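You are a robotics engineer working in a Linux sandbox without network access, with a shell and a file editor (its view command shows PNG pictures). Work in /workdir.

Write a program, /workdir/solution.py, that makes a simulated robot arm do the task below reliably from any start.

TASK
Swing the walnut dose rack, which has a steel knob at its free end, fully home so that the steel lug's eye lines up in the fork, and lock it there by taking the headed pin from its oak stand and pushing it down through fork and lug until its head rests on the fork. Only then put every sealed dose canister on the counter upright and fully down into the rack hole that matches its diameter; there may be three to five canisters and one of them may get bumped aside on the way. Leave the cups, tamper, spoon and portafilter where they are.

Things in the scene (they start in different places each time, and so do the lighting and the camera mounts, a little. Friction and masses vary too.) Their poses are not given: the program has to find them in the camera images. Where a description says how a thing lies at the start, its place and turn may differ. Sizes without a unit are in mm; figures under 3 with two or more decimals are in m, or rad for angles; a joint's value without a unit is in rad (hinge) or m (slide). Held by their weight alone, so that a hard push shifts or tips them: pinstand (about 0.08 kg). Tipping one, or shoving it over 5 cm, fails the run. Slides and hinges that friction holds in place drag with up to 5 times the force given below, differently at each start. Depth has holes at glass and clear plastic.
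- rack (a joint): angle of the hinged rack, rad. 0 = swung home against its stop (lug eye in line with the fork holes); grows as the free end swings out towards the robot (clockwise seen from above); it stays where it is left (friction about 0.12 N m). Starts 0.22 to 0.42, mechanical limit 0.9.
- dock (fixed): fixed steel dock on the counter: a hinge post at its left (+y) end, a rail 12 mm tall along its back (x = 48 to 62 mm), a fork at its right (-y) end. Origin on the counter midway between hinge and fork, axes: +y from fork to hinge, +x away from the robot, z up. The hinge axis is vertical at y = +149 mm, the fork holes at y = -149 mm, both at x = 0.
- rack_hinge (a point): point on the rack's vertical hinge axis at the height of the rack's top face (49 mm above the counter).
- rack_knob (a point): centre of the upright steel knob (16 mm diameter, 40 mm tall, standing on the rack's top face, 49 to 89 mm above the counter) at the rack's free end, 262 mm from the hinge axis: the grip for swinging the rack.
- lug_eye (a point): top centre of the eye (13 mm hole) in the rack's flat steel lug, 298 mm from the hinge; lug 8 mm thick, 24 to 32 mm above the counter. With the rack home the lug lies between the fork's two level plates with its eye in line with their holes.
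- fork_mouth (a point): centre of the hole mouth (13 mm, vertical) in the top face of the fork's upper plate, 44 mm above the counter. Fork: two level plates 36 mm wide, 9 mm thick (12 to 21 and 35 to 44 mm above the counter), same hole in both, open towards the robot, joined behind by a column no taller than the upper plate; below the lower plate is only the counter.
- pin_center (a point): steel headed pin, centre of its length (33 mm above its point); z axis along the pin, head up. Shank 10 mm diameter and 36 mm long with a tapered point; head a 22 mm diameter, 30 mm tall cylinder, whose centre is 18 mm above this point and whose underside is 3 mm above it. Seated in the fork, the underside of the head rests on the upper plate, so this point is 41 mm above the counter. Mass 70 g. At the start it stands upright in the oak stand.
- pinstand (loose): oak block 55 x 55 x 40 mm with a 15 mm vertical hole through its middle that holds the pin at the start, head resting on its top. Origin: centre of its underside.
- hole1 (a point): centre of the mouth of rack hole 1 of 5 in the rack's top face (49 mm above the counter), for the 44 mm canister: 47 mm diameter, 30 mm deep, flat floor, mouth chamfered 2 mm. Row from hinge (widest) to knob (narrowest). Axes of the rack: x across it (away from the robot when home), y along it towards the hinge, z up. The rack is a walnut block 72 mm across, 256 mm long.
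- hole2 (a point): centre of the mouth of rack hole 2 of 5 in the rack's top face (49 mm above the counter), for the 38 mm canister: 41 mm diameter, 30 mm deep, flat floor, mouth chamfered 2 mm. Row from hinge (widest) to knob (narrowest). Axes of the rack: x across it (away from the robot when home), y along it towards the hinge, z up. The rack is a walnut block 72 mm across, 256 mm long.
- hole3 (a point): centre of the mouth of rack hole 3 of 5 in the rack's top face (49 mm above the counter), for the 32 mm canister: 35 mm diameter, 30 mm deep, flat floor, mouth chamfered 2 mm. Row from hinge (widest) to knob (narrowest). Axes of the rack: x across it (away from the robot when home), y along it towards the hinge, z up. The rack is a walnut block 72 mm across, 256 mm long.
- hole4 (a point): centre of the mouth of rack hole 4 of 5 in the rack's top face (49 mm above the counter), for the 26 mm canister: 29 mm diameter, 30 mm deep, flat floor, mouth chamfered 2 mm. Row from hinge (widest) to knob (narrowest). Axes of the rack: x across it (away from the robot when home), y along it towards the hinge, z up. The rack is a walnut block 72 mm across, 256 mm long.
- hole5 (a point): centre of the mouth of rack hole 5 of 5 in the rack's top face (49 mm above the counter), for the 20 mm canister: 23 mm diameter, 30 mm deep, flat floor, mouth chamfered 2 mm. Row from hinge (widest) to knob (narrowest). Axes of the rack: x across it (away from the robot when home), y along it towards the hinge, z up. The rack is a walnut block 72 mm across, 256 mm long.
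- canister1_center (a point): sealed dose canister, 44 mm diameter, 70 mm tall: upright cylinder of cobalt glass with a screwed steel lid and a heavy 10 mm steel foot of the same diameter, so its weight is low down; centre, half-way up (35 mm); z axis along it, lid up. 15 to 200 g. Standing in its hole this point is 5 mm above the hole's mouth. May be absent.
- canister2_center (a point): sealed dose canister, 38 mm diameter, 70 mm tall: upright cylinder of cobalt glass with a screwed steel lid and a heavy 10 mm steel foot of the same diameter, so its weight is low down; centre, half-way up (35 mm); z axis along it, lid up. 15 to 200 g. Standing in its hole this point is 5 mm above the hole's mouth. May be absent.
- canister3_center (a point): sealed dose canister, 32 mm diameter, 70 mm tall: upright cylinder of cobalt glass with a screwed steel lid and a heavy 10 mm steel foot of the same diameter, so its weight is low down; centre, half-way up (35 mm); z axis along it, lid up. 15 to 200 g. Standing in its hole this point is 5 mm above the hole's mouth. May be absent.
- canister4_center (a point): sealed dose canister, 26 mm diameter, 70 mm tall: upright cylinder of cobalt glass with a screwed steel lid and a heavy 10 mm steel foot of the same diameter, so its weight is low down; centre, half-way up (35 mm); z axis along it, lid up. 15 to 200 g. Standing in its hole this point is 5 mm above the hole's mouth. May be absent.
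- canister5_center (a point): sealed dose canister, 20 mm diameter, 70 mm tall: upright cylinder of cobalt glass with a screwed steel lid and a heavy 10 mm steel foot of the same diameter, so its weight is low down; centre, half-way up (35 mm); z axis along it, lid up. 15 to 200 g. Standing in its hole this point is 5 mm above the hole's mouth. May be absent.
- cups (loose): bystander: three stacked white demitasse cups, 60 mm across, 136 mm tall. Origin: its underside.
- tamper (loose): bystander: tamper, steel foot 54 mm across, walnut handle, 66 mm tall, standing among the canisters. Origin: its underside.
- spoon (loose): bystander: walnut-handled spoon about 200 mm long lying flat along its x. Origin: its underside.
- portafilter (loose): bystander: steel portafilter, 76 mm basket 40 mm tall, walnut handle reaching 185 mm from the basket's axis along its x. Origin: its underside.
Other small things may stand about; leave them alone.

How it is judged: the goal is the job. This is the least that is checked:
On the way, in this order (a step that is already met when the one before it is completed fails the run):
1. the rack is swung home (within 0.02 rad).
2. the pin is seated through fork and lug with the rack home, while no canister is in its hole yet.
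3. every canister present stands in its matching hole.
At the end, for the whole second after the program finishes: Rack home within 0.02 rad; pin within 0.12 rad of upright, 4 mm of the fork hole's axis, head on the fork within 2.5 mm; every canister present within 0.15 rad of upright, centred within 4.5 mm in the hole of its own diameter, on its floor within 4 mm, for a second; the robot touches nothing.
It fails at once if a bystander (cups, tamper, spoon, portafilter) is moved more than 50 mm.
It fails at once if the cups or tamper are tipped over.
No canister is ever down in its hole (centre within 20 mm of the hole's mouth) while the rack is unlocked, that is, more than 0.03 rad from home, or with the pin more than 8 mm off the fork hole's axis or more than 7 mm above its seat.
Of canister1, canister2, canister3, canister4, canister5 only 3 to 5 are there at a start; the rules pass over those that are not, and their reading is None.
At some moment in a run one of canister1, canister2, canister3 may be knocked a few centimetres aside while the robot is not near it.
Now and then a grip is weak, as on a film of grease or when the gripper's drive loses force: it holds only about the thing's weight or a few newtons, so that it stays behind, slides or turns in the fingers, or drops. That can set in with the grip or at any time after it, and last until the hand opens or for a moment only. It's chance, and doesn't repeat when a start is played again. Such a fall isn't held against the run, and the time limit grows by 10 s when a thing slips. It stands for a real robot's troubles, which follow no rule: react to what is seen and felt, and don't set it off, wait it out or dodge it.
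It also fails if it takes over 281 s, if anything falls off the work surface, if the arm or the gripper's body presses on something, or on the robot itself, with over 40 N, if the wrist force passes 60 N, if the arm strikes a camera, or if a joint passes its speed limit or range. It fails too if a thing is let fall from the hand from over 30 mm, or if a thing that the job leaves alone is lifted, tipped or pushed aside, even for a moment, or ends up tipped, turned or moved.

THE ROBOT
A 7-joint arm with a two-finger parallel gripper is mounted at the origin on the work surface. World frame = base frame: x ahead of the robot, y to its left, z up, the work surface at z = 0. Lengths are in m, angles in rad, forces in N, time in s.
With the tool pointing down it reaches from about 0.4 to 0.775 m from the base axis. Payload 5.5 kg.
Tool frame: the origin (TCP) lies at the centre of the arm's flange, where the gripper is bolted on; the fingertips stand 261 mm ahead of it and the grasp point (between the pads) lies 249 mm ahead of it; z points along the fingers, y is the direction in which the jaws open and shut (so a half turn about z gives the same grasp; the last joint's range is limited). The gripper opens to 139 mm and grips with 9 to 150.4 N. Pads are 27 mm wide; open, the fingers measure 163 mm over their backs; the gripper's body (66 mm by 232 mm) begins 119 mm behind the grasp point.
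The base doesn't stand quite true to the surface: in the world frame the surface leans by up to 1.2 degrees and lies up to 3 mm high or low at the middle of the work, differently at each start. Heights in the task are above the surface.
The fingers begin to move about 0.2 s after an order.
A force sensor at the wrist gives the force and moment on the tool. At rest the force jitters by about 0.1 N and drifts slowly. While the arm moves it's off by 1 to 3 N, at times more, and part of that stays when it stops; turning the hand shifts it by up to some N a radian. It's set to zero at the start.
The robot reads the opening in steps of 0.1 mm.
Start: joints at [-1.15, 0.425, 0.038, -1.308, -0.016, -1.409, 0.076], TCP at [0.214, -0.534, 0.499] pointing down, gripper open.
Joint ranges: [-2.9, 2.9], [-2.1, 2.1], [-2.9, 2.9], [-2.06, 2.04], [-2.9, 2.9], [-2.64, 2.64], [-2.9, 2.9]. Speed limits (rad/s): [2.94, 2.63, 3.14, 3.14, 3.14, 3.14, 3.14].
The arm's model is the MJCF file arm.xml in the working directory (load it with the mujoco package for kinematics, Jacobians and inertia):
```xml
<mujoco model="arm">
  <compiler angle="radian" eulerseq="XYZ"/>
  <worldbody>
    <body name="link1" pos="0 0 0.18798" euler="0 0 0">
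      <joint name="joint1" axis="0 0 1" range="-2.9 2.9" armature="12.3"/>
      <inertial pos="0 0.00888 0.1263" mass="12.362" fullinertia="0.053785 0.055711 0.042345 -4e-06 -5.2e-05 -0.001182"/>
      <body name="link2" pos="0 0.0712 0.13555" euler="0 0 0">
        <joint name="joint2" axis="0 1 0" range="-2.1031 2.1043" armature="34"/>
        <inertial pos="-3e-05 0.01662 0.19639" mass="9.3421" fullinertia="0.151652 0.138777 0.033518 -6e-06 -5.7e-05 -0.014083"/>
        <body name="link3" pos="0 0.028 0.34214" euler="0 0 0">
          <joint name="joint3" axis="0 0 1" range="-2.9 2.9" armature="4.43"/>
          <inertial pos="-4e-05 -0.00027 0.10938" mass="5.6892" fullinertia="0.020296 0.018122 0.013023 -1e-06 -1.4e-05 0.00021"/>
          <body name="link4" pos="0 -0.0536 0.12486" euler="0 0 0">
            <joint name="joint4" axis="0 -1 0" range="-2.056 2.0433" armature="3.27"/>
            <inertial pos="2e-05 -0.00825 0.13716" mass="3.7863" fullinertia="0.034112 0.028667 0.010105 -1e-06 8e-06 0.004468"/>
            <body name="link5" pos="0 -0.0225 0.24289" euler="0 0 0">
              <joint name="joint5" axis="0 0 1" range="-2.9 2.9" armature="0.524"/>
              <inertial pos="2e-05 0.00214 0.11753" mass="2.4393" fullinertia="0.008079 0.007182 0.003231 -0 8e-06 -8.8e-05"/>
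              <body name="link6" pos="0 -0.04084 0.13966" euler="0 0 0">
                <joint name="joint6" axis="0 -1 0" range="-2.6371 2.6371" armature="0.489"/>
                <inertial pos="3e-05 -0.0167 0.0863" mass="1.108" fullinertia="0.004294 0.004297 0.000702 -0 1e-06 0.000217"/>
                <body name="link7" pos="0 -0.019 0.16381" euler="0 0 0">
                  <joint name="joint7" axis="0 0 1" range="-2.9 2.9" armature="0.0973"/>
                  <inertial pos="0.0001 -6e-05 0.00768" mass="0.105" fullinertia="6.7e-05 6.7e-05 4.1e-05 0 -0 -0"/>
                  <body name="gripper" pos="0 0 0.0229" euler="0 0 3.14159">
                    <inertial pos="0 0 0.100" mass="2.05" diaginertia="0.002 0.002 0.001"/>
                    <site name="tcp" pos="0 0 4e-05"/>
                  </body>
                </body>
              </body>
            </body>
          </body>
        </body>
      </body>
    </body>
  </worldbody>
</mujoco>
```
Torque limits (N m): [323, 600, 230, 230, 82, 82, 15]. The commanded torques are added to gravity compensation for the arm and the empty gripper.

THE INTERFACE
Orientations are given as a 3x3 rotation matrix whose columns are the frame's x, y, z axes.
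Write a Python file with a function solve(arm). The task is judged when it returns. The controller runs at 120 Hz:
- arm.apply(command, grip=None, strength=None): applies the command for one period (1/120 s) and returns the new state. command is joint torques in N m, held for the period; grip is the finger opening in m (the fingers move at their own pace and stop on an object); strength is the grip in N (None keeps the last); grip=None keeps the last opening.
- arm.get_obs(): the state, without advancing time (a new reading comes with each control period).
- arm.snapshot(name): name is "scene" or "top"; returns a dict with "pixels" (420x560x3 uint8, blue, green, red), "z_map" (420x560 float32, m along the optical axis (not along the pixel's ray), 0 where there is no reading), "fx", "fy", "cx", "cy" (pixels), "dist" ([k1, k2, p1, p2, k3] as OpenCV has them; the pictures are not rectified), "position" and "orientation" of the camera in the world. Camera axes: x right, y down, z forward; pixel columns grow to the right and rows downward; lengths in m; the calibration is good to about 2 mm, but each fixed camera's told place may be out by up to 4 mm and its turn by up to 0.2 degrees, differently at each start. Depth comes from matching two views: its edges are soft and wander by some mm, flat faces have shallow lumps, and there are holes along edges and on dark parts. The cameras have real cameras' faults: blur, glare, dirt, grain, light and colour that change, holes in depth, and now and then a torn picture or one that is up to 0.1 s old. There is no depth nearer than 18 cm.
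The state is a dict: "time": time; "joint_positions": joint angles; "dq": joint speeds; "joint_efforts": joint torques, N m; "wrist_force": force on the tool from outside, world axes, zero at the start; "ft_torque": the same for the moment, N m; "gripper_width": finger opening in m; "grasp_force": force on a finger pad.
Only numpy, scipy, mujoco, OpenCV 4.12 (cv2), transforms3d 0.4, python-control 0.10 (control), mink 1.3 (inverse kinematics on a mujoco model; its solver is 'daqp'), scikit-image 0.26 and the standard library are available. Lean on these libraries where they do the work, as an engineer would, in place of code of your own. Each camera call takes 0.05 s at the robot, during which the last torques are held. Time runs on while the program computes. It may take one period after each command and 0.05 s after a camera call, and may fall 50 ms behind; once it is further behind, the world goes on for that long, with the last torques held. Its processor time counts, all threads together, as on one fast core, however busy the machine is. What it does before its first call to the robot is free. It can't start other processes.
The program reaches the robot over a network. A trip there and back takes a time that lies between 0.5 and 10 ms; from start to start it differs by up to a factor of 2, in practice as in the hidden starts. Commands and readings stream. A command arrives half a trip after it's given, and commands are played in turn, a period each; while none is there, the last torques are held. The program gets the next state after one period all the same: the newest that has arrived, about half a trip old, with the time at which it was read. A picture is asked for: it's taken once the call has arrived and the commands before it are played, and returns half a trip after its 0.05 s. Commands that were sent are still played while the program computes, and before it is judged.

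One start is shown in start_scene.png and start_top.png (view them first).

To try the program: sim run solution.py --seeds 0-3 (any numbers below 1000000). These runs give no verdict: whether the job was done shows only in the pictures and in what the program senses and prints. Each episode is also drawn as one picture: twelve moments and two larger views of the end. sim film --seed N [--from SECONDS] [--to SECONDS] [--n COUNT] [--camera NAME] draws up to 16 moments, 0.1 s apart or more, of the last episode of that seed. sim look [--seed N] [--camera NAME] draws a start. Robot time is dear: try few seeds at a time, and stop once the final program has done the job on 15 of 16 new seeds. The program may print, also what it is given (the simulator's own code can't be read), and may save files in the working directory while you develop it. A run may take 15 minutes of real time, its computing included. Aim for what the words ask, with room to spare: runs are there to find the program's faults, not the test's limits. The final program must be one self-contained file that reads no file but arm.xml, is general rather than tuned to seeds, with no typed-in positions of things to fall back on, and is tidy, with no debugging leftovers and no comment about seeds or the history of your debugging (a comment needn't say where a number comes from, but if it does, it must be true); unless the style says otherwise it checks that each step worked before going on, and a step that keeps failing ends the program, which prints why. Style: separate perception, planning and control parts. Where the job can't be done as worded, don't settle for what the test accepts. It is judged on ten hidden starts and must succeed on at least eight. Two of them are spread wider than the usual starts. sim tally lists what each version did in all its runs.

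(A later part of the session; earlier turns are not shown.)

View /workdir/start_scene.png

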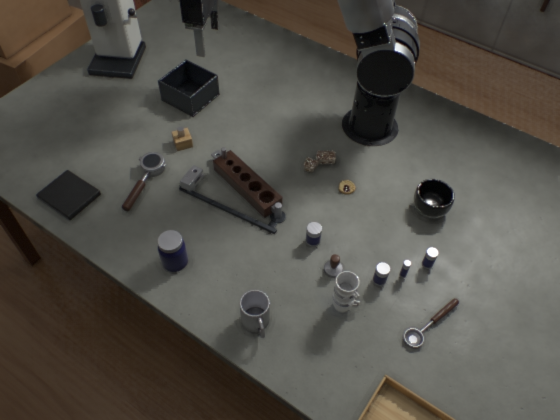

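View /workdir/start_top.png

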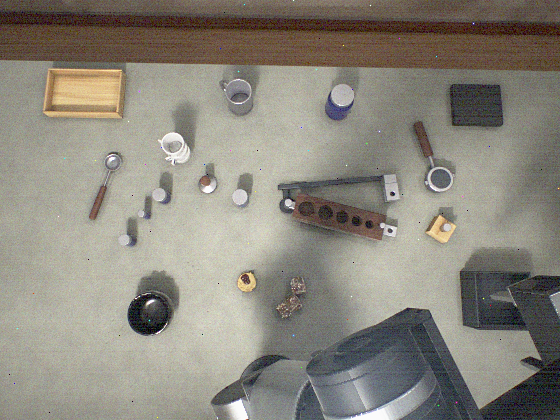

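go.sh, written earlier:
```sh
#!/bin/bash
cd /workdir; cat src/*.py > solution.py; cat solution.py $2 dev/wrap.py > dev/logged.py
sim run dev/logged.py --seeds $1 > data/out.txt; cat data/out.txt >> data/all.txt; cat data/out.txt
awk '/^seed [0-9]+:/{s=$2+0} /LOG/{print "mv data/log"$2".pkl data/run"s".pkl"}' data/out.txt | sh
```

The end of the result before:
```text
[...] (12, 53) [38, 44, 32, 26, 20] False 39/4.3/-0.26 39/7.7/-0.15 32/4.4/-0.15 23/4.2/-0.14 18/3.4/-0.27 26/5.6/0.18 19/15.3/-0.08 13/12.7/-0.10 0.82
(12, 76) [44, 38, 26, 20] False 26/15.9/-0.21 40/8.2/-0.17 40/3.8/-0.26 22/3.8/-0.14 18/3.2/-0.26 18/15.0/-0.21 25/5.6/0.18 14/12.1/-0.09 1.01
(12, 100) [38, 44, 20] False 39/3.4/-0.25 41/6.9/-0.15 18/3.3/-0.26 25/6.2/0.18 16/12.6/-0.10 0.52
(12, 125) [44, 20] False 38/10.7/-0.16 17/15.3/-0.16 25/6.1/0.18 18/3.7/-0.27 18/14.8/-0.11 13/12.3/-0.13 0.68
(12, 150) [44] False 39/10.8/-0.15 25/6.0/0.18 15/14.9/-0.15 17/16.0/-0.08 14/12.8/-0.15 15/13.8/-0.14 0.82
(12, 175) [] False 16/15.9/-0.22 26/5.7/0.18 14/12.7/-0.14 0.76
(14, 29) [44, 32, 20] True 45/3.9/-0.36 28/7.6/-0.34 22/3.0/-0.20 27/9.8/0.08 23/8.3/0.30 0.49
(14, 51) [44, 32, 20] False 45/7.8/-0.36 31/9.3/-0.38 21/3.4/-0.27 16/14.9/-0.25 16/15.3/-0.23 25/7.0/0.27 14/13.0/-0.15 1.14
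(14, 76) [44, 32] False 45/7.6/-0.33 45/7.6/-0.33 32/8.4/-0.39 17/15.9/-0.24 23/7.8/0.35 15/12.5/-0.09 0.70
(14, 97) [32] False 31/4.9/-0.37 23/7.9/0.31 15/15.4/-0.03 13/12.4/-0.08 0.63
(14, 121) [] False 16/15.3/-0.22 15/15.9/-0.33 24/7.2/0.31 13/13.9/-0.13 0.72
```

```bash
cd /workdir; python dev/lk.py 12 150; python - <<'E'
import sys;sys.path.insert(0,'dev')
from lk import *
k=Kinematics();np.set_printoptions(precision=3,suppress=True)
for r in (.3,.34,.36,.38,.4,.42):
    q=np.array([0,.5,0,-1.4,0,-1.2,0.]);p=hand_pose([r,0],.056,-np.pi/2)
    for i in range(200):q=q+np.clip(k.towards(q,p)-q,-.05,.05)
    print(r,q,k.pose(q))
E
```

View /workdir/data/g.png

```text
[ 0.254 -0.534] Upright(xy=array([ 0.25479915, -0.53280473]), diameter=np.float64(0.022929669925354595), top=0.07) 0.019209709023080668 -0.078766994
[ 0.236 -0.53 ] Upright(xy=array([ 0.23390932, -0.53118363]), diameter=np.float64(0.022438800292302708), top=0.07) 0.01950839858986041 -0.04119166
[ 0.192 -0.53 ] Upright(xy=array([ 0.19429769, -0.53066127]), diameter=np.float64(0.023547498022095905), top=0.07) 0.01645942972720488 -0.17215799
[0.786 0.048] Upright(xy=array([0.78570458, 0.04734018]), diameter=np.float64(0.024439995076747448), top=0.07) 0.01808275317050668 -0.12651126
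[ 0.284 -0.53 ] Upright(xy=array([ 0.28508891, -0.52966844]), diameter=np.float64(0.022744931683868593), top=0.07) 0.01784557668537781 -0.14505696
[ 0.318 -0.53 ] Upright(xy=array([ 0.3191901 , -0.53025148]), diameter=np.float64(0.019731361357830757), top=0.07) 0.019160276567618217 -0.18275099
[0.784 0.074] Upright(xy=array([0.78414376, 0.07264666]), diameter=np.float64(0.016643237216098658), top=0.07) 0.019697541315696305 0.0051166974
[0.496 0.24 ] Upright(xy=array([0.49168231, 0.23725438]), diameter=np.float64(0.038676441741259004), top=0.07) 0.010790214806825316 -0.15181969
[0.182 0.374] Upright(xy=array([0.18248683, 0.37493907]), diameter=np.float64(0.016435191061780194), top=0.07) 0.016263864056305543 -0.23463029
[0.544 0.226] Upright(xy=array([0.54675325, 0.22662404]), diameter=np.float64(0.02540985796685346), top=0.07) 0.006049261347291537 0.18478554
[0.222 0.384] Upright(xy=array([0.22117738, 0.38344889]), diameter=np.float64(0.015309137340595387), top=0.07) 0.014941835794465938 -0.15328667
[0.264 0.346] Upright(xy=array([0.26230351, 0.34749831]), diameter=np.float64(0.0183344960366668), top=0.07) 0.01707982004080024 -0.08071974
[0.266 0.326] Upright(xy=array([0.26356618, 0.34534206]), diameter=np.float64(0.01721739915272931), top=0.07) 0.01597294547394397 -0.077175125
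[ 0.538 -0.502] Upright(xy=array([ 0.53869564, -0.50478866]), diameter=np.float64(0.013539970678724474), top=0.07) 0.012815728819332116 -0.14685497
[ 0.568 -0.508] Upright(xy=array([ 0.56920412, -0.51045573]), diameter=np.float64(0.011947358599717423), top=0.07) 0.013402881274195718 -0.23136885
[ 0.332 -0.6  ] Upright(xy=array([ 0.33137156, -0.60447624]), diameter=np.float64(0.008933497553462457), top=0.07) 0.013216137746188947 -0.064361125
[ 0.542 -0.518] Upright(xy=array([ 0.53944284, -0.52010394]), diameter=np.float64(0.01527422988559647), top=0.07) 0.013817595420407613 -0.14442793
[ 0.3  -0.31] Upright(xy=array([ 0.29911287, -0.31281087]), diameter=np.float64(0.009728345733983082), top=0.07) 0.011719439851398065 0.33128214
[ 0.294 -0.286] Upright(xy=array([ 0.29114236, -0.28829652]), diameter=np.float64(0.009624722543890525), top=0.07) 0.010211345214432578 0.29940367
[ 0.328 -0.292] Upright(xy=array([ 0.32833177, -0.29417108]), diameter=np.float64(0.008715592945552728), top=0.07) 0.012041034107510885 0.45423412
[ 0.334 -0.306] Upright(xy=array([ 0.33630588, -0.30922071]), diameter=np.float64(0.00917636542301636), top=0.07) 0.011256452448556182 0.4517842
0.3 [ 0.911  0.864 -1.266 -2.041  0.99  -1.05  -0.857] [ 0.3    0.     0.056 -1.571  0.   ]
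0.34 [ 0.706  0.486 -0.757 -2.041  0.468 -0.791 -0.331] [ 0.34   0.     0.056 -1.571  0.   ]
0.36 [ 0.554  0.415 -0.556 -2.041  0.311 -0.767 -0.191] [ 0.36  -0.     0.056 -1.571  0.   ]
0.38 [ 0.395  0.37  -0.363 -2.041  0.188 -0.761 -0.082] [ 0.38  -0.     0.056 -1.571  0.   ]
0.4 [ 0.237  0.343 -0.176 -2.041  0.085 -0.765  0.009] [ 0.4    0.     0.056 -1.571  0.   ]
0.42 [ 0.111  0.336 -0.029 -2.03   0.014 -0.775  0.074] [ 0.42  -0.     0.056 -1.571  0.   ]
```

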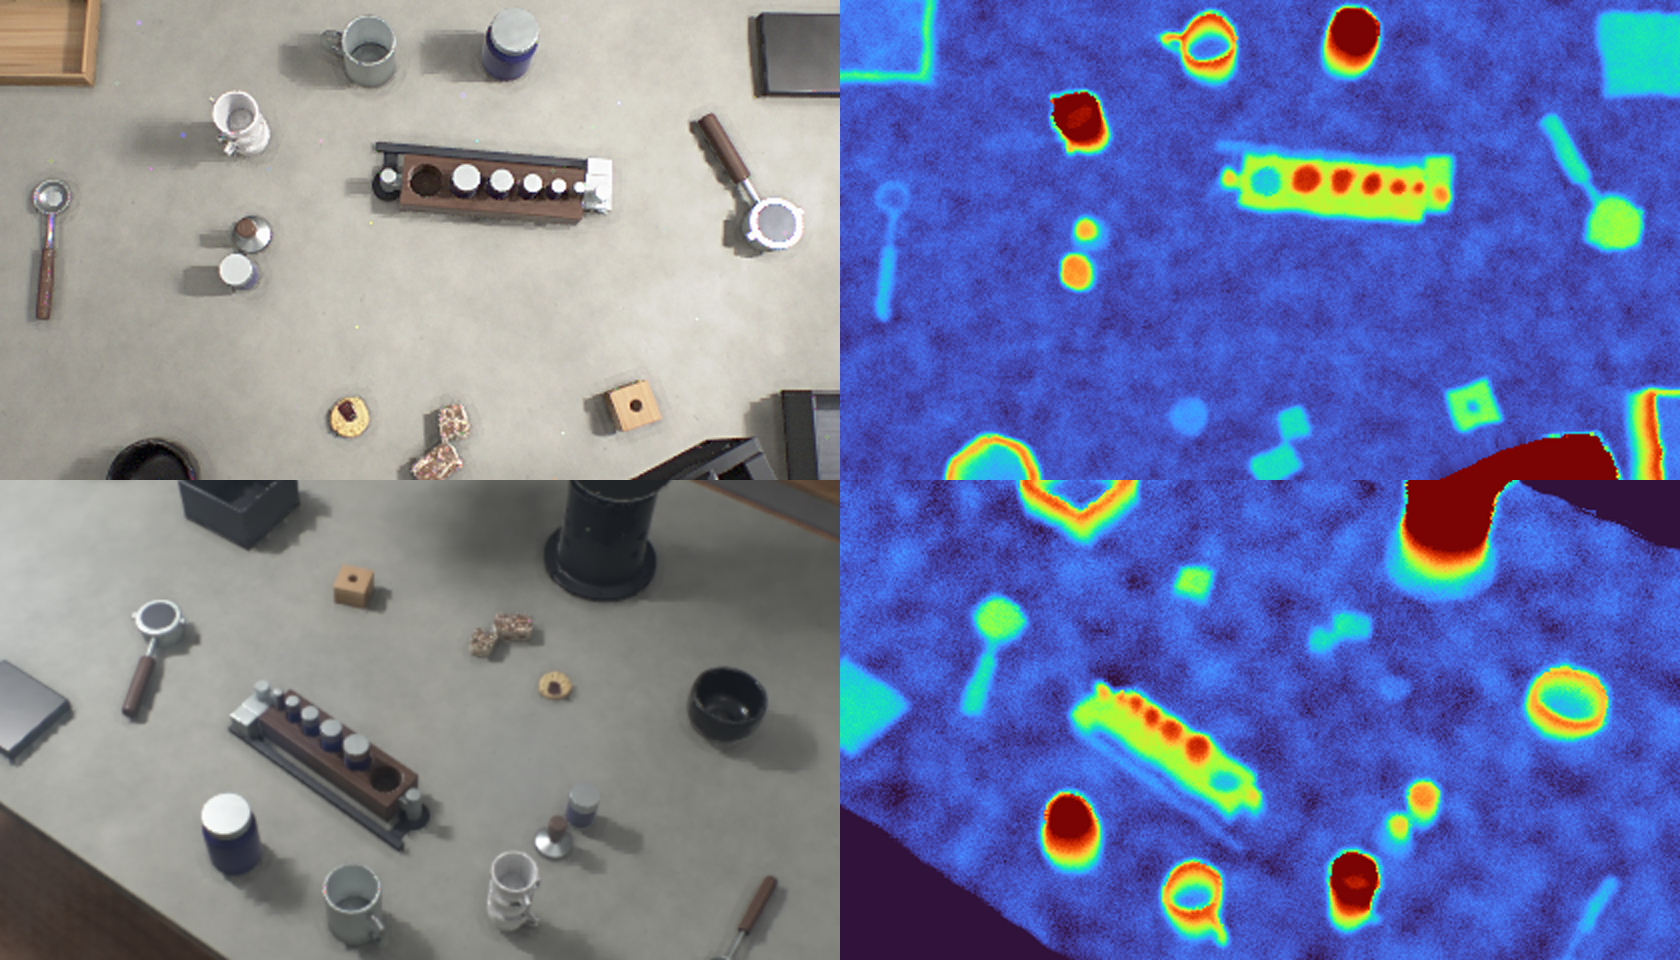

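```bash
cd /workdir; python - <<'E'
p='src/b_perc.py';s=open(p).read()
s=s.replace("x = np.r_[xy, 0.024]","x = np.r_[xy, 0.030]").replace("xtol=1e-3, max_nfev=8","xtol=2e-4, max_nfev=10")
s=s.replace("if misfit > 0.012 or not 0.014 < thing.diameter < 0.051:","if misfit > 0.0065 + 0.15 * thing.diameter or not 0.014 < thing.diameter < 0.051:")
s=s.replace("""        if any(np.linalg.norm(xy - c.xy) < c.diameter / 2 + 0.004 for c in canisters):
            continue
        if head := as_pin(views, xy):
            pin = head
        elif canister := as_canister(views, xy):
            canisters.append(canister)
""","""        if known(xy):
            continue
        if head := as_pin(views, xy):
            pin = head
        elif (canister := as_canister(views, xy)) and not known(canister.xy):
            canisters.append(canister)
""").replace("""    canisters, pin = [], None
""","""    canisters, pin = [], None

    def known(xy):
        return any(np.linalg.norm(xy - c.xy) < c.diameter / 2 + 0.004 for c in canisters)

""").replace("threshold_abs=0.038","threshold_abs=0.042")
s=s.replace("""    view = views[0]
    head, misfit""","""    view = views[0]
    if np.median(view.sample(view.height, at_height(xy + 0.02 * ring(16), STAND_TOP))) < 0.025:
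        return None
    head, misfit""")
open(p,'w').write(s)
p='src/d_ctl.py';s=open(p).read()
s=s.replace("limits=0.015","limits=0.03")
open(p,'w').write(s)
p='src/c_plan.py';s=open(p).read()
a=s.index("def plan_grasp");b=s.index("def grown")
s=s[:a]+'''@dataclass
class Grasp:
    yaws: list           # at which to squeeze, in turn
    clearance: float
    room_to_turn: bool   # whether the hand can turn between squeezes without being raised


def plan_grasp(scene, thing):
    """Two squeezes at right angles centre a thing in the hand in both directions.

    Where there is no room for that there is only one. The first leaves the thing in view of the
    scene camera.
    """
    yaws = np.linspace(0, np.pi, 36, endpoint=False)
    single = finger_clearance(obstacles(scene, thing), thing, yaws)
    double = np.minimum(single, np.roll(single, len(yaws) // 2))
    sight = scene.views[1].position[:2] - thing.xy
    broadside = 1 - np.abs(sight @ heading(yaws)) / np.linalg.norm(sight)
    if double.max() > 0.008:
        best = np.argmax(double + 0.004 * broadside)
        return Grasp([yaws[best], yaws[best] + np.pi / 2], double[best], single.min() > 0.012)
    best = np.argmax(single)
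    return Grasp([yaws[best]], single[best], False)


def easiest_canister(scene):
    def ease(canister):
        grasp = plan_grasp(scene, canister)
        return len(grasp.yaws), round(grasp.clearance, 3), -np.linalg.norm(canister.xy - WORK_MIDDLE[:2])
    return max(scene.canisters, key=ease)


def is_free(heights, xy, radius):
    """Whether nothing stands on the counter within a radius."""
    return heights[np.linalg.norm(GRID - xy, axis=-1) < radius].max() < 0.009


'''+s[b:]
s=s.replace("50 * ((radius < REACH[0]) |","50 * ((radius < REACH[0] + 0.02) |")
open(p,'w').write(s)
E
cat > src/e_job.py <<'E'
# ---------------------------------------------------------------------------------------------
# The job
# ---------------------------------------------------------------------------------------------

ATTEMPTS = 4
CANISTER_HANG = CANISTER_HEIGHT - GRIP_DEPTH   # from the grasp point down to the load's lower end
PIN_HANG = SHANK_LENGTH + HEAD_HEIGHT - GRIP_DEPTH
HOVER = TIP_LENGTH + 0.007                     # of the grasp point above a thing's top


class Job:
    def __init__(self, arm):
        self.arm = arm
        self.robot = Robot(arm)
        self.lookout = self.robot.target.copy()
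        self.camera_frame = self.scene_shift = self.rack = self.first_look = None
        self.scene = None            # the last look, for as long as nothing has been touched
        self.canister_count = 3
        self.seated = set()          # holes whose canister was felt to stand on the floor
        self.pin_seated = False

    def run(self):
        self.attempt("find the rack", self.find_rack)
        self.attempt("feel for the rack", self.calibrate)
        self.attempt("swing the rack home", self.swing_home)
        while not self.attempt("lock the rack", self.lock):
            pass
        while not self.attempt("load a canister", self.load):
            pass
        self.say(f"done: the rack is locked and holds {len(self.seated)} canisters")

    def attempt(self, name, step):
        for _ in range(ATTEMPTS):
            try:
                return step()
            except Failure as failure:
                self.say(f"could not {name}: {failure}")
                self.scene = None
        raise Failure(f"could not {name} in {ATTEMPTS} attempts")

    def say(self, message):
        print(f"{self.robot.time:6.1f} s  {message}")

    # Looking

    def shots(self, camera, count):
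        self.robot.rest()
        return [self.arm.snapshot(camera) for _ in range(count)]

    def look(self):
        """Survey the counter, with the arm out of the cameras' way."""
        if self.scene is None:
            self.robot.travel(self.lookout)
            self.scene = survey([View(self.shots("top", 5), self.camera_frame),
                                 View(self.shots("scene", 5), self.camera_frame, self.scene_shift)], self.rack)
            self.first_look = self.first_look or self.scene
            self.canister_count = max(self.canister_count, len(self.scene.canisters) + len(self.seated))
        return self.scene

    def find_rack(self):
        """Set up the counter frame, find the rack and line the scene camera up with the top one."""
        top_shots, scene_shots = self.shots("top", 7), self.shots("scene", 5)
        self.camera_frame = counter_frame(top_shots[:3])
        top, scene = View(top_shots, self.camera_frame), View(scene_shots, self.camera_frame)
        self.rack = fit_rack(top, search_rack(top))
        self.rack.home = fit_home(top, self.rack)
        self.scene_shift = self.rack.point(0.15) - fit_rack(scene, self.rack).point(0.15)
        self.robot.set_frame(self.camera_frame)
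        self.say(f"found the rack {self.rack.home - self.rack.angle:.2f} rad from home")

    # Feeling

    def hover(self, xy, z, yaw, opening):
        """Bring the empty hand to a place above a thing."""
        robot = self.robot
        self.scene, robot.opening = None, opening
        pose = hand_pose(xy, z, robot.nearest_yaw(xy, yaw))
        if np.linalg.norm(xy - robot.target[:2]) > 0.02 or robot.target[4]:
            robot.travel(pose)
        else:
            robot.follow(pose, 0.12)
        robot.open(opening)

    def straddle(self, offset, name):
        """Move the open fingers in around a thing."""
        start = self.robot.target
        self.robot.tare()
        if not self.robot.slide(offset, 0.035, 3.5):
            self.robot.follow(start, 0.08)
            raise Failure(f"the fingers met something on the way to {name}")

    def feel_top(self, xy, top, yaw, margin):
        """Press the shut fingers on a thing. Returns how much higher than `top` it ends up."""
        robot = self.robot
        self.hover(xy, top + TIP_LENGTH + margin, yaw, 0.0)
        robot.tare()
        touched = robot.press(top + TIP_LENGTH - 0.012, 8.0, 0.012)
        excess = robot.position[2] - TIP_LENGTH - top
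        robot.move_z(robot.target[2] + 0.012)
        if not touched:
            raise Failure("nothing was felt under the fingers")
        return excess

    def feel_side(self, post, yaw, depth, name):
        """Close the jaws on a fixed Upright. Returns its offset along them from where it was seen."""
        robot = self.robot
        self.hover(post.xy, post.top + HOVER, yaw, post.diameter + 0.032)
        self.straddle([0, 0, TIP_LENGTH - HOVER - depth], name)
        robot.tare()
        width = robot.squeeze(LIGHT_GRIP, give=0.002)
        offset = (robot.position[:2] - post.xy) @ heading(yaw) * heading(yaw)
        robot.release()
        robot.move_z(post.top + HOVER)
        if abs(width - post.diameter) > 0.003:
            raise Failure(f"{name} was not between the fingers")
        return np.r_[offset, 0]

    def calibrate(self):
        """Take out the cameras' error of some millimetres by feeling the knob and the hinge post."""
        robot, rack = self.robot, self.rack
        knob = Upright(rack.point(KNOB_ARM), KNOB_DIAMETER, KNOB_TOP)
        post = Upright(rack.hinge, POST_DIAMETER, POST_TOP)
        robot.shift_frame([0, 0, self.feel_top(knob.xy, knob.top, rack.angle, 0.014)])
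        robot.shift_frame(self.feel_side(knob, rack.angle, 0.02, "the knob"))
        robot.shift_frame(self.feel_side(post, rack.angle + np.pi / 2, 0.009, "the hinge post"))
        error = robot.kinematics.frame.origin - self.camera_frame.origin
        self.say(f"touch corrects the cameras by {np.round(1000 * error, 1)} mm")

    # The rack

    def swing_home(self):
        robot, rack = self.robot, self.rack
        self.hover(rack.point(KNOB_ARM), KNOB_TOP + HOVER, rack.angle + np.pi / 2, KNOB_DIAMETER + 0.024)
        self.straddle([0, 0, -HOVER - GRIP_DEPTH], "the knob")
        robot.tare()
        stopped = (abs(robot.squeeze(KNOB_GRIP) - KNOB_DIAMETER) < 0.002
                   and robot.swing(rack.hinge, KNOB_ARM, rack.home)
                   and abs(robot.width - KNOB_DIAMETER) < 0.002)
        felt = np.arctan2(*(robot.position[:2] - rack.hinge)[::-1])
        robot.release()
        robot.move_z(KNOB_TOP + HOVER)

        rack.angle = felt
        top = self.look().views[0]
        seen = fit_rack(top, rack if stopped else search_rack(top)).angle
        if not stopped or max(abs(felt - rack.home), abs(seen - rack.home)) > 0.025:
            rack.angle, self.first_look = seen, None
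            raise Failure("it was not felt and seen at its stop")
        self.say(f"the rack is home {felt-rack.home:.4f} {seen-felt:.4f}")
        rack.home = felt

    # Picking and placing

    def pick(self, scene, thing, diameters, name):
        """Centre a standing thing between the fingers and grip it. Returns its diameter."""
        robot = self.robot
        grasp = plan_grasp(scene, thing)
        if grasp.clearance < 0.001:
            raise Failure(f"there is no room for the fingers beside {name}")
        self.hover(thing.xy, thing.top + HOVER + 0.03, grasp.yaws[0], thing.diameter + 2 * JAW_GAP)
        if has_moved(scene.views[1], View(self.shots("scene", 2), self.camera_frame, self.scene_shift), thing):
            raise Failure(f"{name} has moved")
        for turn, yaw in enumerate(grasp.yaws):
            if turn:
                robot.release()
            if turn and grasp.room_to_turn:
                robot.follow(hand_pose(thing.xy, robot.target[2], robot.nearest_yaw(thing.xy, yaw)), 0.1)
            else:
                robot.move_z(thing.top + HOVER)
                if turn:
                    self.hover(thing.xy, thing.top + HOVER, yaw, robot.opening)
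                self.straddle([0, 0, -HOVER - GRIP_DEPTH], name)
            diameter = self.grip(diameters, name, firmly=yaw == grasp.yaws[-1])
        return diameter

    def grip(self, diameters, name, firmly=True):
        """Close on what is between the fingers. Returns which of the diameters it has."""
        robot = self.robot
        opening = robot.width
        width = robot.squeeze(FIRM_GRIP if firmly else LIGHT_GRIP)
        error = np.abs(np.asarray(diameters) - PAD_GIVE - width)
        if error.min() > 0.002 or (firmly and robot.grip_is_weak):
            robot.release((opening - width) / 2)
            raise Failure(f"the grip on {name} is weak" if error.min() < 0.002 else
                          f"the fingers closed to {1000 * width:.1f} mm instead of on {name}")
        return diameters[error.argmin()]

    def set_down(self, z):
        """Lower the load until it bears on something, with the grasp point near z, and let go."""
        self.robot.tare()
        self.robot.press(z - 0.002, 3.0, 0.02)
        self.robot.release()

    def carry(self, heights, goal, yaw, hang, stands_anywhere):
        """Take the load to above `goal`. If the grip weakens, put it down again where that is safe."""
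        robot = self.robot
        start, width = robot.target, robot.width
        robot.rest()
        path = plan_carry(heights, start[:2], goal, width, hang)
        yaws = np.linspace(start[3], robot.nearest_yaw(goal, yaw), len(path))
        poses = np.c_[path, yaws, np.zeros(len(path))]
        robot.tare()

        def lost():
            return robot.width < width - 0.003

        def struck():
            return np.linalg.norm(robot.force) > 12

        def trouble():
            return lost() or struck() or robot.grip_is_weak

        lifted = robot.move_z(path[0, 2], 0.08, trouble)
        if lifted and robot.follow(poses[1:], 0.15, trouble):
            return
        if not lost():
            if not lifted or (stands_anywhere and is_free(heights, robot.target[:2], width / 2 + 0.005)):
                self.set_down(hang if lifted else start[2])
                raise Failure("the grip weakened or the load caught, so it was put down")
            self.say("the load is unsteady and there is no place to put it down: going on")
            poses = poses[np.linalg.norm(path - robot.target[:3], axis=1).argmin():]
            poses[:, 2] += 0.012 * np.minimum(np.arange(1, len(poses) + 1) / 4, 1)
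            robot.follow(poses, 0.1, lost)
        if lost():
            robot.hold(0.5)
            raise Failure("the load slipped out of the hand")

    def insert(self, xy, mouth, seat, short=0.0):
        """Lower the load into a hole and let go. `mouth` and `seat` are heights of the grasp point.

        Returns whether it was felt to come to rest at its seat.
        """
        robot = self.robot
        width = robot.width
        for offset in search_pattern():
            robot.tare()
            if not robot.slide(np.r_[xy + offset - robot.target[:2], 0], 0.015, 4.0):
                break
            borne = robot.press(seat + short - 0.0025, 6.0, 0.022, seat + short + 0.004, give=0.002)
            self.say(f"insert {borne} {((robot.position-np.r_[xy,seat])*1e3).round(2)} {robot.force.round(1)}")
            if not borne or robot.position[2] < mouth - 0.008:
                break
            robot.move_z(robot.position[2] + 0.004)
        else:
            raise Stuck("the load does not go into its hole")
        if robot.width < width - 0.003:
            raise Failure("the load slipped out of the hand")
        seated = borne and abs(robot.position[2] - seat) < 0.002
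        robot.release()
        robot.withdraw(GRIP_DEPTH + HOVER)
        return seated

    def push_down(self, xy, top, name):
        """Press on something that stands in its hole, and check that it is fully down."""
        excess = self.feel_top(xy, top, self.rack.home + np.pi / 2, 0.02)
        if abs(excess) > 0.002:
            raise Failure(f"{name} stands {1000 * excess:.1f} mm above its seat")

    def lock(self):
        """Do the next thing towards seating the pin. Returns True once it is seen to be there."""
        scene, rack = self.look(), self.rack
        if scene.pinned and self.pin_seated:
            self.say("the rack is locked")
            return True
        if scene.pin and not scene.pinned:
            self.pick(scene, scene.pin, [HEAD_DIAMETER], "the pin")
            self.carry(obstacles(scene, scene.pin), rack.fork, rack.home + np.pi / 2, PIN_HANG, False)
            seated = self.insert(rack.fork, FORK_TOP + PIN_HANG, FORK_TOP + PIN_HANG - SHANK_LENGTH)
        elif not scene.pinned:
            seated = self.recover_pin(scene)
        else:
            seated = False
        if not seated:
            self.push_down(rack.fork, FORK_TOP + HEAD_HEIGHT, "the pin")
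        self.pin_seated = True
        return False

    def load(self):
        """Do the next thing towards loading the rack. Returns True once it is seen to be full."""
        scene, rack = self.look(), self.rack
        if not scene.pinned:
            raise Failure("the pin is not seen in the fork")
        filled = set(np.flatnonzero(scene.filled))
        empty = [d for hole, d in enumerate(DIAMETERS) if hole not in filled]
        self.seated &= filled
        if filled - self.seated:
            hole, seated = min(filled - self.seated), False
        elif scene.canisters and empty:
            canister = easiest_canister(scene)
            diameter = self.pick(scene, canister, empty, "the canister")
            hole = np.argmin(np.abs(DIAMETERS - diameter))
            goal = rack.point(HOLE_ARMS[hole])
            self.carry(obstacles(scene, canister), goal, rack.home + np.pi / 2, CANISTER_HANG, True)
            seated = self.insert(goal, RACK_TOP + CANISTER_HANG, HOLE_FLOOR + CANISTER_HANG)
        elif len(filled) < self.canister_count and empty:
            self.recover_canister(scene, empty)
            return False
        else:
            return True
        if not seated:
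            self.push_down(rack.point(HOLE_ARMS[hole]), HOLE_FLOOR + CANISTER_HEIGHT, "the canister")
        self.seated.add(hole)
        self.say(f"the {1000 * DIAMETERS[hole]:.0f} mm canister stands in hole {hole + 1}")
        return False

#RECOVERY

def solve(arm):
    job = Job(arm)
    try:
        job.run()
    except (Failure, Stuck) as reason:
        job.say(f"stopped: {reason}")
E
python - <<'E'
p='/workdir/src/d_ctl.py';s=open(p).read()
s=s.replace("LIGHT_GRIP, FIRM_GRIP = 12.0, 45.0","LIGHT_GRIP, KNOB_GRIP, FIRM_GRIP = 12.0, 20.0, 45.0\nPAD_GIVE = 0.0009   # how much narrower than a thing the jaws read when they grip it")
s=s.replace('''    def step(self, pose):''','''    def shift_frame(self, offset):
        frame = self.kinematics.frame
        self.set_frame(Frame(frame.rotation, frame.origin + frame.rotation @ offset))

    def step(self, pose):''')
s=s.replace('''    def travel(self, pose):''','''    def withdraw(self, distance):
        """Back away along the fingers."""
        self.follow(self.target - np.r_[distance * hand_rotation(self.target)[:, 2], 0, 0], 0.12)

    def travel(self, pose):''')
s=s.replace('''    def open(self''','''    def swing(self, pivot, radius, goal):
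        """Push a held knob anticlockwise around a pivot, then ease off.

        Returns whether a stop was met before the heading `goal` was well passed.
        """
        angle = np.arctan2(*(self.target[:2] - pivot)[::-1])
        skew, z, pace, borne, deadline = self.target[3] - angle, self.target[2], 0.0, 0, self.time + 15

        def advance(speed):
            nonlocal angle, radius
            angle += speed * PERIOD / radius
            radius += 0.0005 * PERIOD * np.clip(self.force[:2] @ heading(angle), -4, 4)
            self.step(hand_pose(pivot + radius * heading(angle), z, angle + skew))
            return -self.force[:2] @ heading(angle + np.pi / 2)

        while angle < goal + 0.04 and borne < 30 and self.time < deadline:
            push = advance(pace)
            cruise = np.clip(1.2 * (goal - 0.015 - angle), 0.008, 0.05)
            pace = min(pace + 0.15 * PERIOD, cruise if push < 5.0 else 0.0015 * (7.5 - push))
            borne = borne + 1 if push > 6.0 else 0
        while borne and advance(-0.003) > 1.0 and self.time < deadline:
            pass
        return borne >= 30

    def open(self''')
open(p,'w').write(s)
p='/workdir/src/a_head.py';s=open(p).read()
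s=s.replace('''    """A step did not work."""
''','''    """A step did not work, and may be tried again with the empty hand."""


class Stuck(Exception):
    """The job cannot go on."""
''').replace("0.020, 0.061","0.021, 0.061")
open(p,'w').write(s)
E
cat > dev/lay.py <<'E'

def lay(self,scene,thing,ds,hang,spot,yaw):
    r=self.robot
    d=self.pick(scene,thing,ds,'x')
    self.carry(obstacles(scene,thing),spot,yaw,hang,True)
    p=r.target.copy();p[4]=0.95;p[2]=hang*np.cos(.95)+d/2*np.sin(.95)+.02
    r.follow(p,.05);r.tare();r.press(0.02,2.5,.02);r.release(.012);r.hold(.5);r.withdraw(.05)
    r.move_z(.19);p=r.target.copy();p[4]=0;r.follow(p,.1)
def run(self):
    self.find_rack();self.calibrate();self.swing_home()
    s=self.look()
    lay(self,s,s.pin,[HEAD_DIAMETER],PIN_HANG,np.array([.47,-.2]),0.5)
    for spot,yaw in (([.45,-.08],-.3),([.46,.03],.4),([.47,.14],0.2)):
        s=self.look();c=max(s.canisters,key=lambda c:c.diameter*(1 if yaw<0 else -1))
        lay(self,s,c,DIAMETERS,CANISTER_HANG,np.array(spot),yaw)
    self.look()
Job.run=run
E
OMP_NUM_THREADS=1 python dev/t4.py | tail -n +4 | cut -c1-110 | awk 'NR%1==0' | cut -d' ' -f1-12; dev/go.sh 3 dev/lay.py
```

```text
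0 [32, 38, 44, 26, 20] True 23/13.9/-0.17 31/2.9/-0.08 37/3.5/-0.23 43/5.7/-0.20 23/3.7/-0.24
1 [44, 38, 32, 20] True 43/2.7/-0.07 36/6.7/-0.27 28/5.0/-0.21 27/8.4/0.14 18/2.6/-0.26 17/14.9/-0.23
2 [32, 44, 38, 26, 20] True 30/5.2/-0.29 42/4.9/-0.30 35/5.1/-0.31 27/4.5/-0.36 30/8.4/0.39
3 [44, 26, 32] True 23/13.7/-0.11 39/7.3/-0.31 25/8.2/-0.36 30/5.3/-0.36 29/9.5/0.14 14/14.9/-0.17 22/7.6/0.43
4 [44, 32, 38, 26, 20] True 22/14.3/-0.17 45/3.6/-0.21 34/5.2/-0.22 35/4.3/-0.24 24/5.2/-0.19
5 [38, 26, 20] True 36/5.8/-0.28 24/3.5/-0.27 30/9.4/0.08 18/3.1/-0.23 25/5.8/0.22 1.08
6 [38, 32, 20] True 25/14.5/-0.28 38/3.3/-0.21 31/3.4/-0.21 29/9.4/0.06 18/15.8/-0.24 25/6.6/0.16 18/3.2/-0.23
7 [44, 38, 26, 20] True 40/4.6/-0.34 36/5.3/-0.36 23/7.2/-0.36 27/9.4/0.14 20/5.1/-0.45 17/14.0/-0.27
8 [32, 38, 20] True 31/3.9/-0.31 37/4.1/-0.22 29/8.9/0.02 16/15.8/-0.09 18/7.1/-0.31 26/6.7/0.57 15/15.6/-0.06
9 [44, 38, 32, 26, 20] True 43/3.9/-0.20 38/5.3/-0.24 31/4.3/-0.27 29/9.3/0.15 24/3.9/-0.09
10 [38, 26, 32, 20] True 24/15.3/-0.19 29/9.2/0.11 36/3.7/-0.30 25/4.9/-0.26 33/4.6/-0.27 18/15.5/-0.42
11 [32, 44, 20] True 26/13.8/-0.23 33/4.3/-0.18 41/4.6/-0.19 28/9.2/0.16 19/3.7/-0.16 26/5.9/0.08 16/15.4/-0.1
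12 [44, 38, 32, 26, 20] True 44/5.2/-0.17 38/4.2/-0.26 30/6.0/-0.15 23/3.5/-0.15 28/9.2/0.08
13 [32, 38, 20] True 32/5.4/-0.27 36/5.1/-0.21 27/10.4/0.11 18/15.1/-0.17 19/3.7/-0.28 25/6.8/0.22 17/15.0/-0.
14 [44, 32, 20] True 45/4.4/-0.35 30/7.6/-0.34 29/9.2/0.09 21/3.9/-0.26 24/8.0/0.25 0.51
15 [38, 26, 20] True 35/4.2/-0.21 28/9.0/0.14 25/5.2/-0.27 17/14.8/-0.35 20/3.6/-0.19 17/15.1/-0.11 22/9.9/0.4
16 [44, 32, 26] True 42/3.7/-0.23 29/10.1/-0.01 32/7.1/-0.25 18/15.7/-0.23 24/5.3/-0.14 23/9.4/0.22 18/15.1/-0
17 [44, 32, 26, 20] True 43/4.7/-0.21 30/6.2/-0.27 24/3.0/-0.11 27/9.8/0.09 18/3.8/-0.24 16/15.6/-0.25
18 [44, 32, 26] True 21/15.6/-0.23 44/4.6/-0.17 32/4.5/-0.15 27/10.4/0.13 23/5.2/-0.20 17/15.9/-0.15 23/10.0/0
19 [38, 44, 32, 26, 20] True 36/4.9/-0.26 42/3.3/-0.22 29/9.9/0.13 29/5.6/-0.25 25/3.8/-0.25
(11, 30) [44, 32, 20] True 26/14.2/-0.20 40/3.6/-0.19 31/5.7/-0.02 28/9.7/0.17 19/14.8/-0.22 26/5.1/0.08
(11, 52) [44, 32, 20] False 25/14.9/-0.17 41/3.9/-0.19 30/6.5/-0.01 19/15.7/-0.20 19/4.2/-0.15 25/5.6/0.07
(11, 74) [32, 20] False 30/5.7/-0.04 20/3.9/-0.18 26/5.6/0.12 17/15.6/-0.10 0.60
(11, 93) [20] False 25/15.1/-0.17 20/3.7/-0.16 26/5.9/0.13 17/15.5/-0.10 17/16.0/-0.10 0.71
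(11, 119) [] False 25/15.2/-0.15 17/15.8/-0.14 26/6.4/0.14 17/14.6/-0.12 0.98
(12, 29) [44, 38, 32, 26, 20] True 40/8.6/-0.16 39/3.4/-0.26 32/4.6/-0.15 23/3.4/-0.14
(12, 53) [38, 44, 32, 26, 20] False 39/4.3/-0.26 40/7.1/-0.15 32/4.3/-0.15 23/4.2/-0.14
(12, 76) [44, 38, 26, 20] False 26/15.8/-0.21 41/7.2/-0.15 40/3.8/-0.26 22/3.8/-0.14 18/3.2/-0.26
(12, 100) [38, 44, 20] False 39/3.4/-0.25 41/6.9/-0.16 16/15.6/-0.29 18/3.3/-0.26 25/6.3/0.18 18/15.7/-0.08
(12, 125) [44, 20] False 39/10.4/-0.16 16/15.4/-0.26 17/14.9/-0.16 25/6.1/0.18 18/3.7/-0.27 18/14.4/-0.11 0.99
(12, 150) [44] False 39/10.5/-0.15 25/6.3/0.18 15/14.6/-0.15 0.95
(12, 175) [] False 16/15.9/-0.23 27/5.7/0.18 0.91
(14, 29) [44, 32, 20] True 45/3.9/-0.36 28/7.8/-0.34 22/3.0/-0.20 28/9.5/0.09 23/8.3/0.30 0.63
(14, 51) [44, 32, 20] False 45/7.8/-0.37 31/10.0/-0.38 21/3.4/-0.27 16/15.1/-0.26 16/15.6/-0.23 25/7.0/0.27
(14, 76) [44, 32] False 45/7.6/-0.33 45/7.6/-0.32 32/8.5/-0.39 17/15.8/-0.24 23/7.7/0.35 0.50
(14, 97) [32] False 31/4.9/-0.37 23/7.7/0.32 15/15.6/-0.03 0.59
(14, 121) [] False 16/15.7/-0.22 24/7.3/0.32 0.47
seed 3: stopped at 57.99 s: the force at the wrist passed 60 N (57.99 s, 3.25 s of it while the program computed)
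  peaks (forces smoothed over 0.04 s; joint_speed as a share of its limit): {'wrist_N': 67.37, 'joint_speed': 1.01}
  printed:
       1.3 s  found the rack 0.24 rad from home
      18.2 s  touch corrects the cameras by [-1.4  1.7 -2.2] mm
      31.1 s  the rack is home 0.0061 0.0006
seed 3 drawn, picture: /workdir/pics/film_31_3.png
1 run
```

```bash
cd /workdir; sim film --seed 3 --from 42 --to 58 --n 16; ls data
```

View /workdir/pics/film_31_3.png

```text
picture: /workdir/pics/part_1_3.png
all.txt
cap0.pkl
cap1.pkl
cap10.pkl
cap11.pkl
cap12.pkl
cap13.pkl
cap14.pkl
cap15.pkl
cap16.pkl
cap17.pkl
cap18.pkl
cap19.pkl
cap2.pkl
cap3.pkl
cap4.pkl
cap5.pkl
cap6.pkl
cap7.pkl
cap8.pkl
cap9.pkl
ctl.pkl
g.png
out.txt
p.png
p1.png
p2.png
racks.pkl
run11
run12
run13
run14
v0scene.png
v0top.png
v1scene.png
v1top.png
v2scene.png
v2top.png
```

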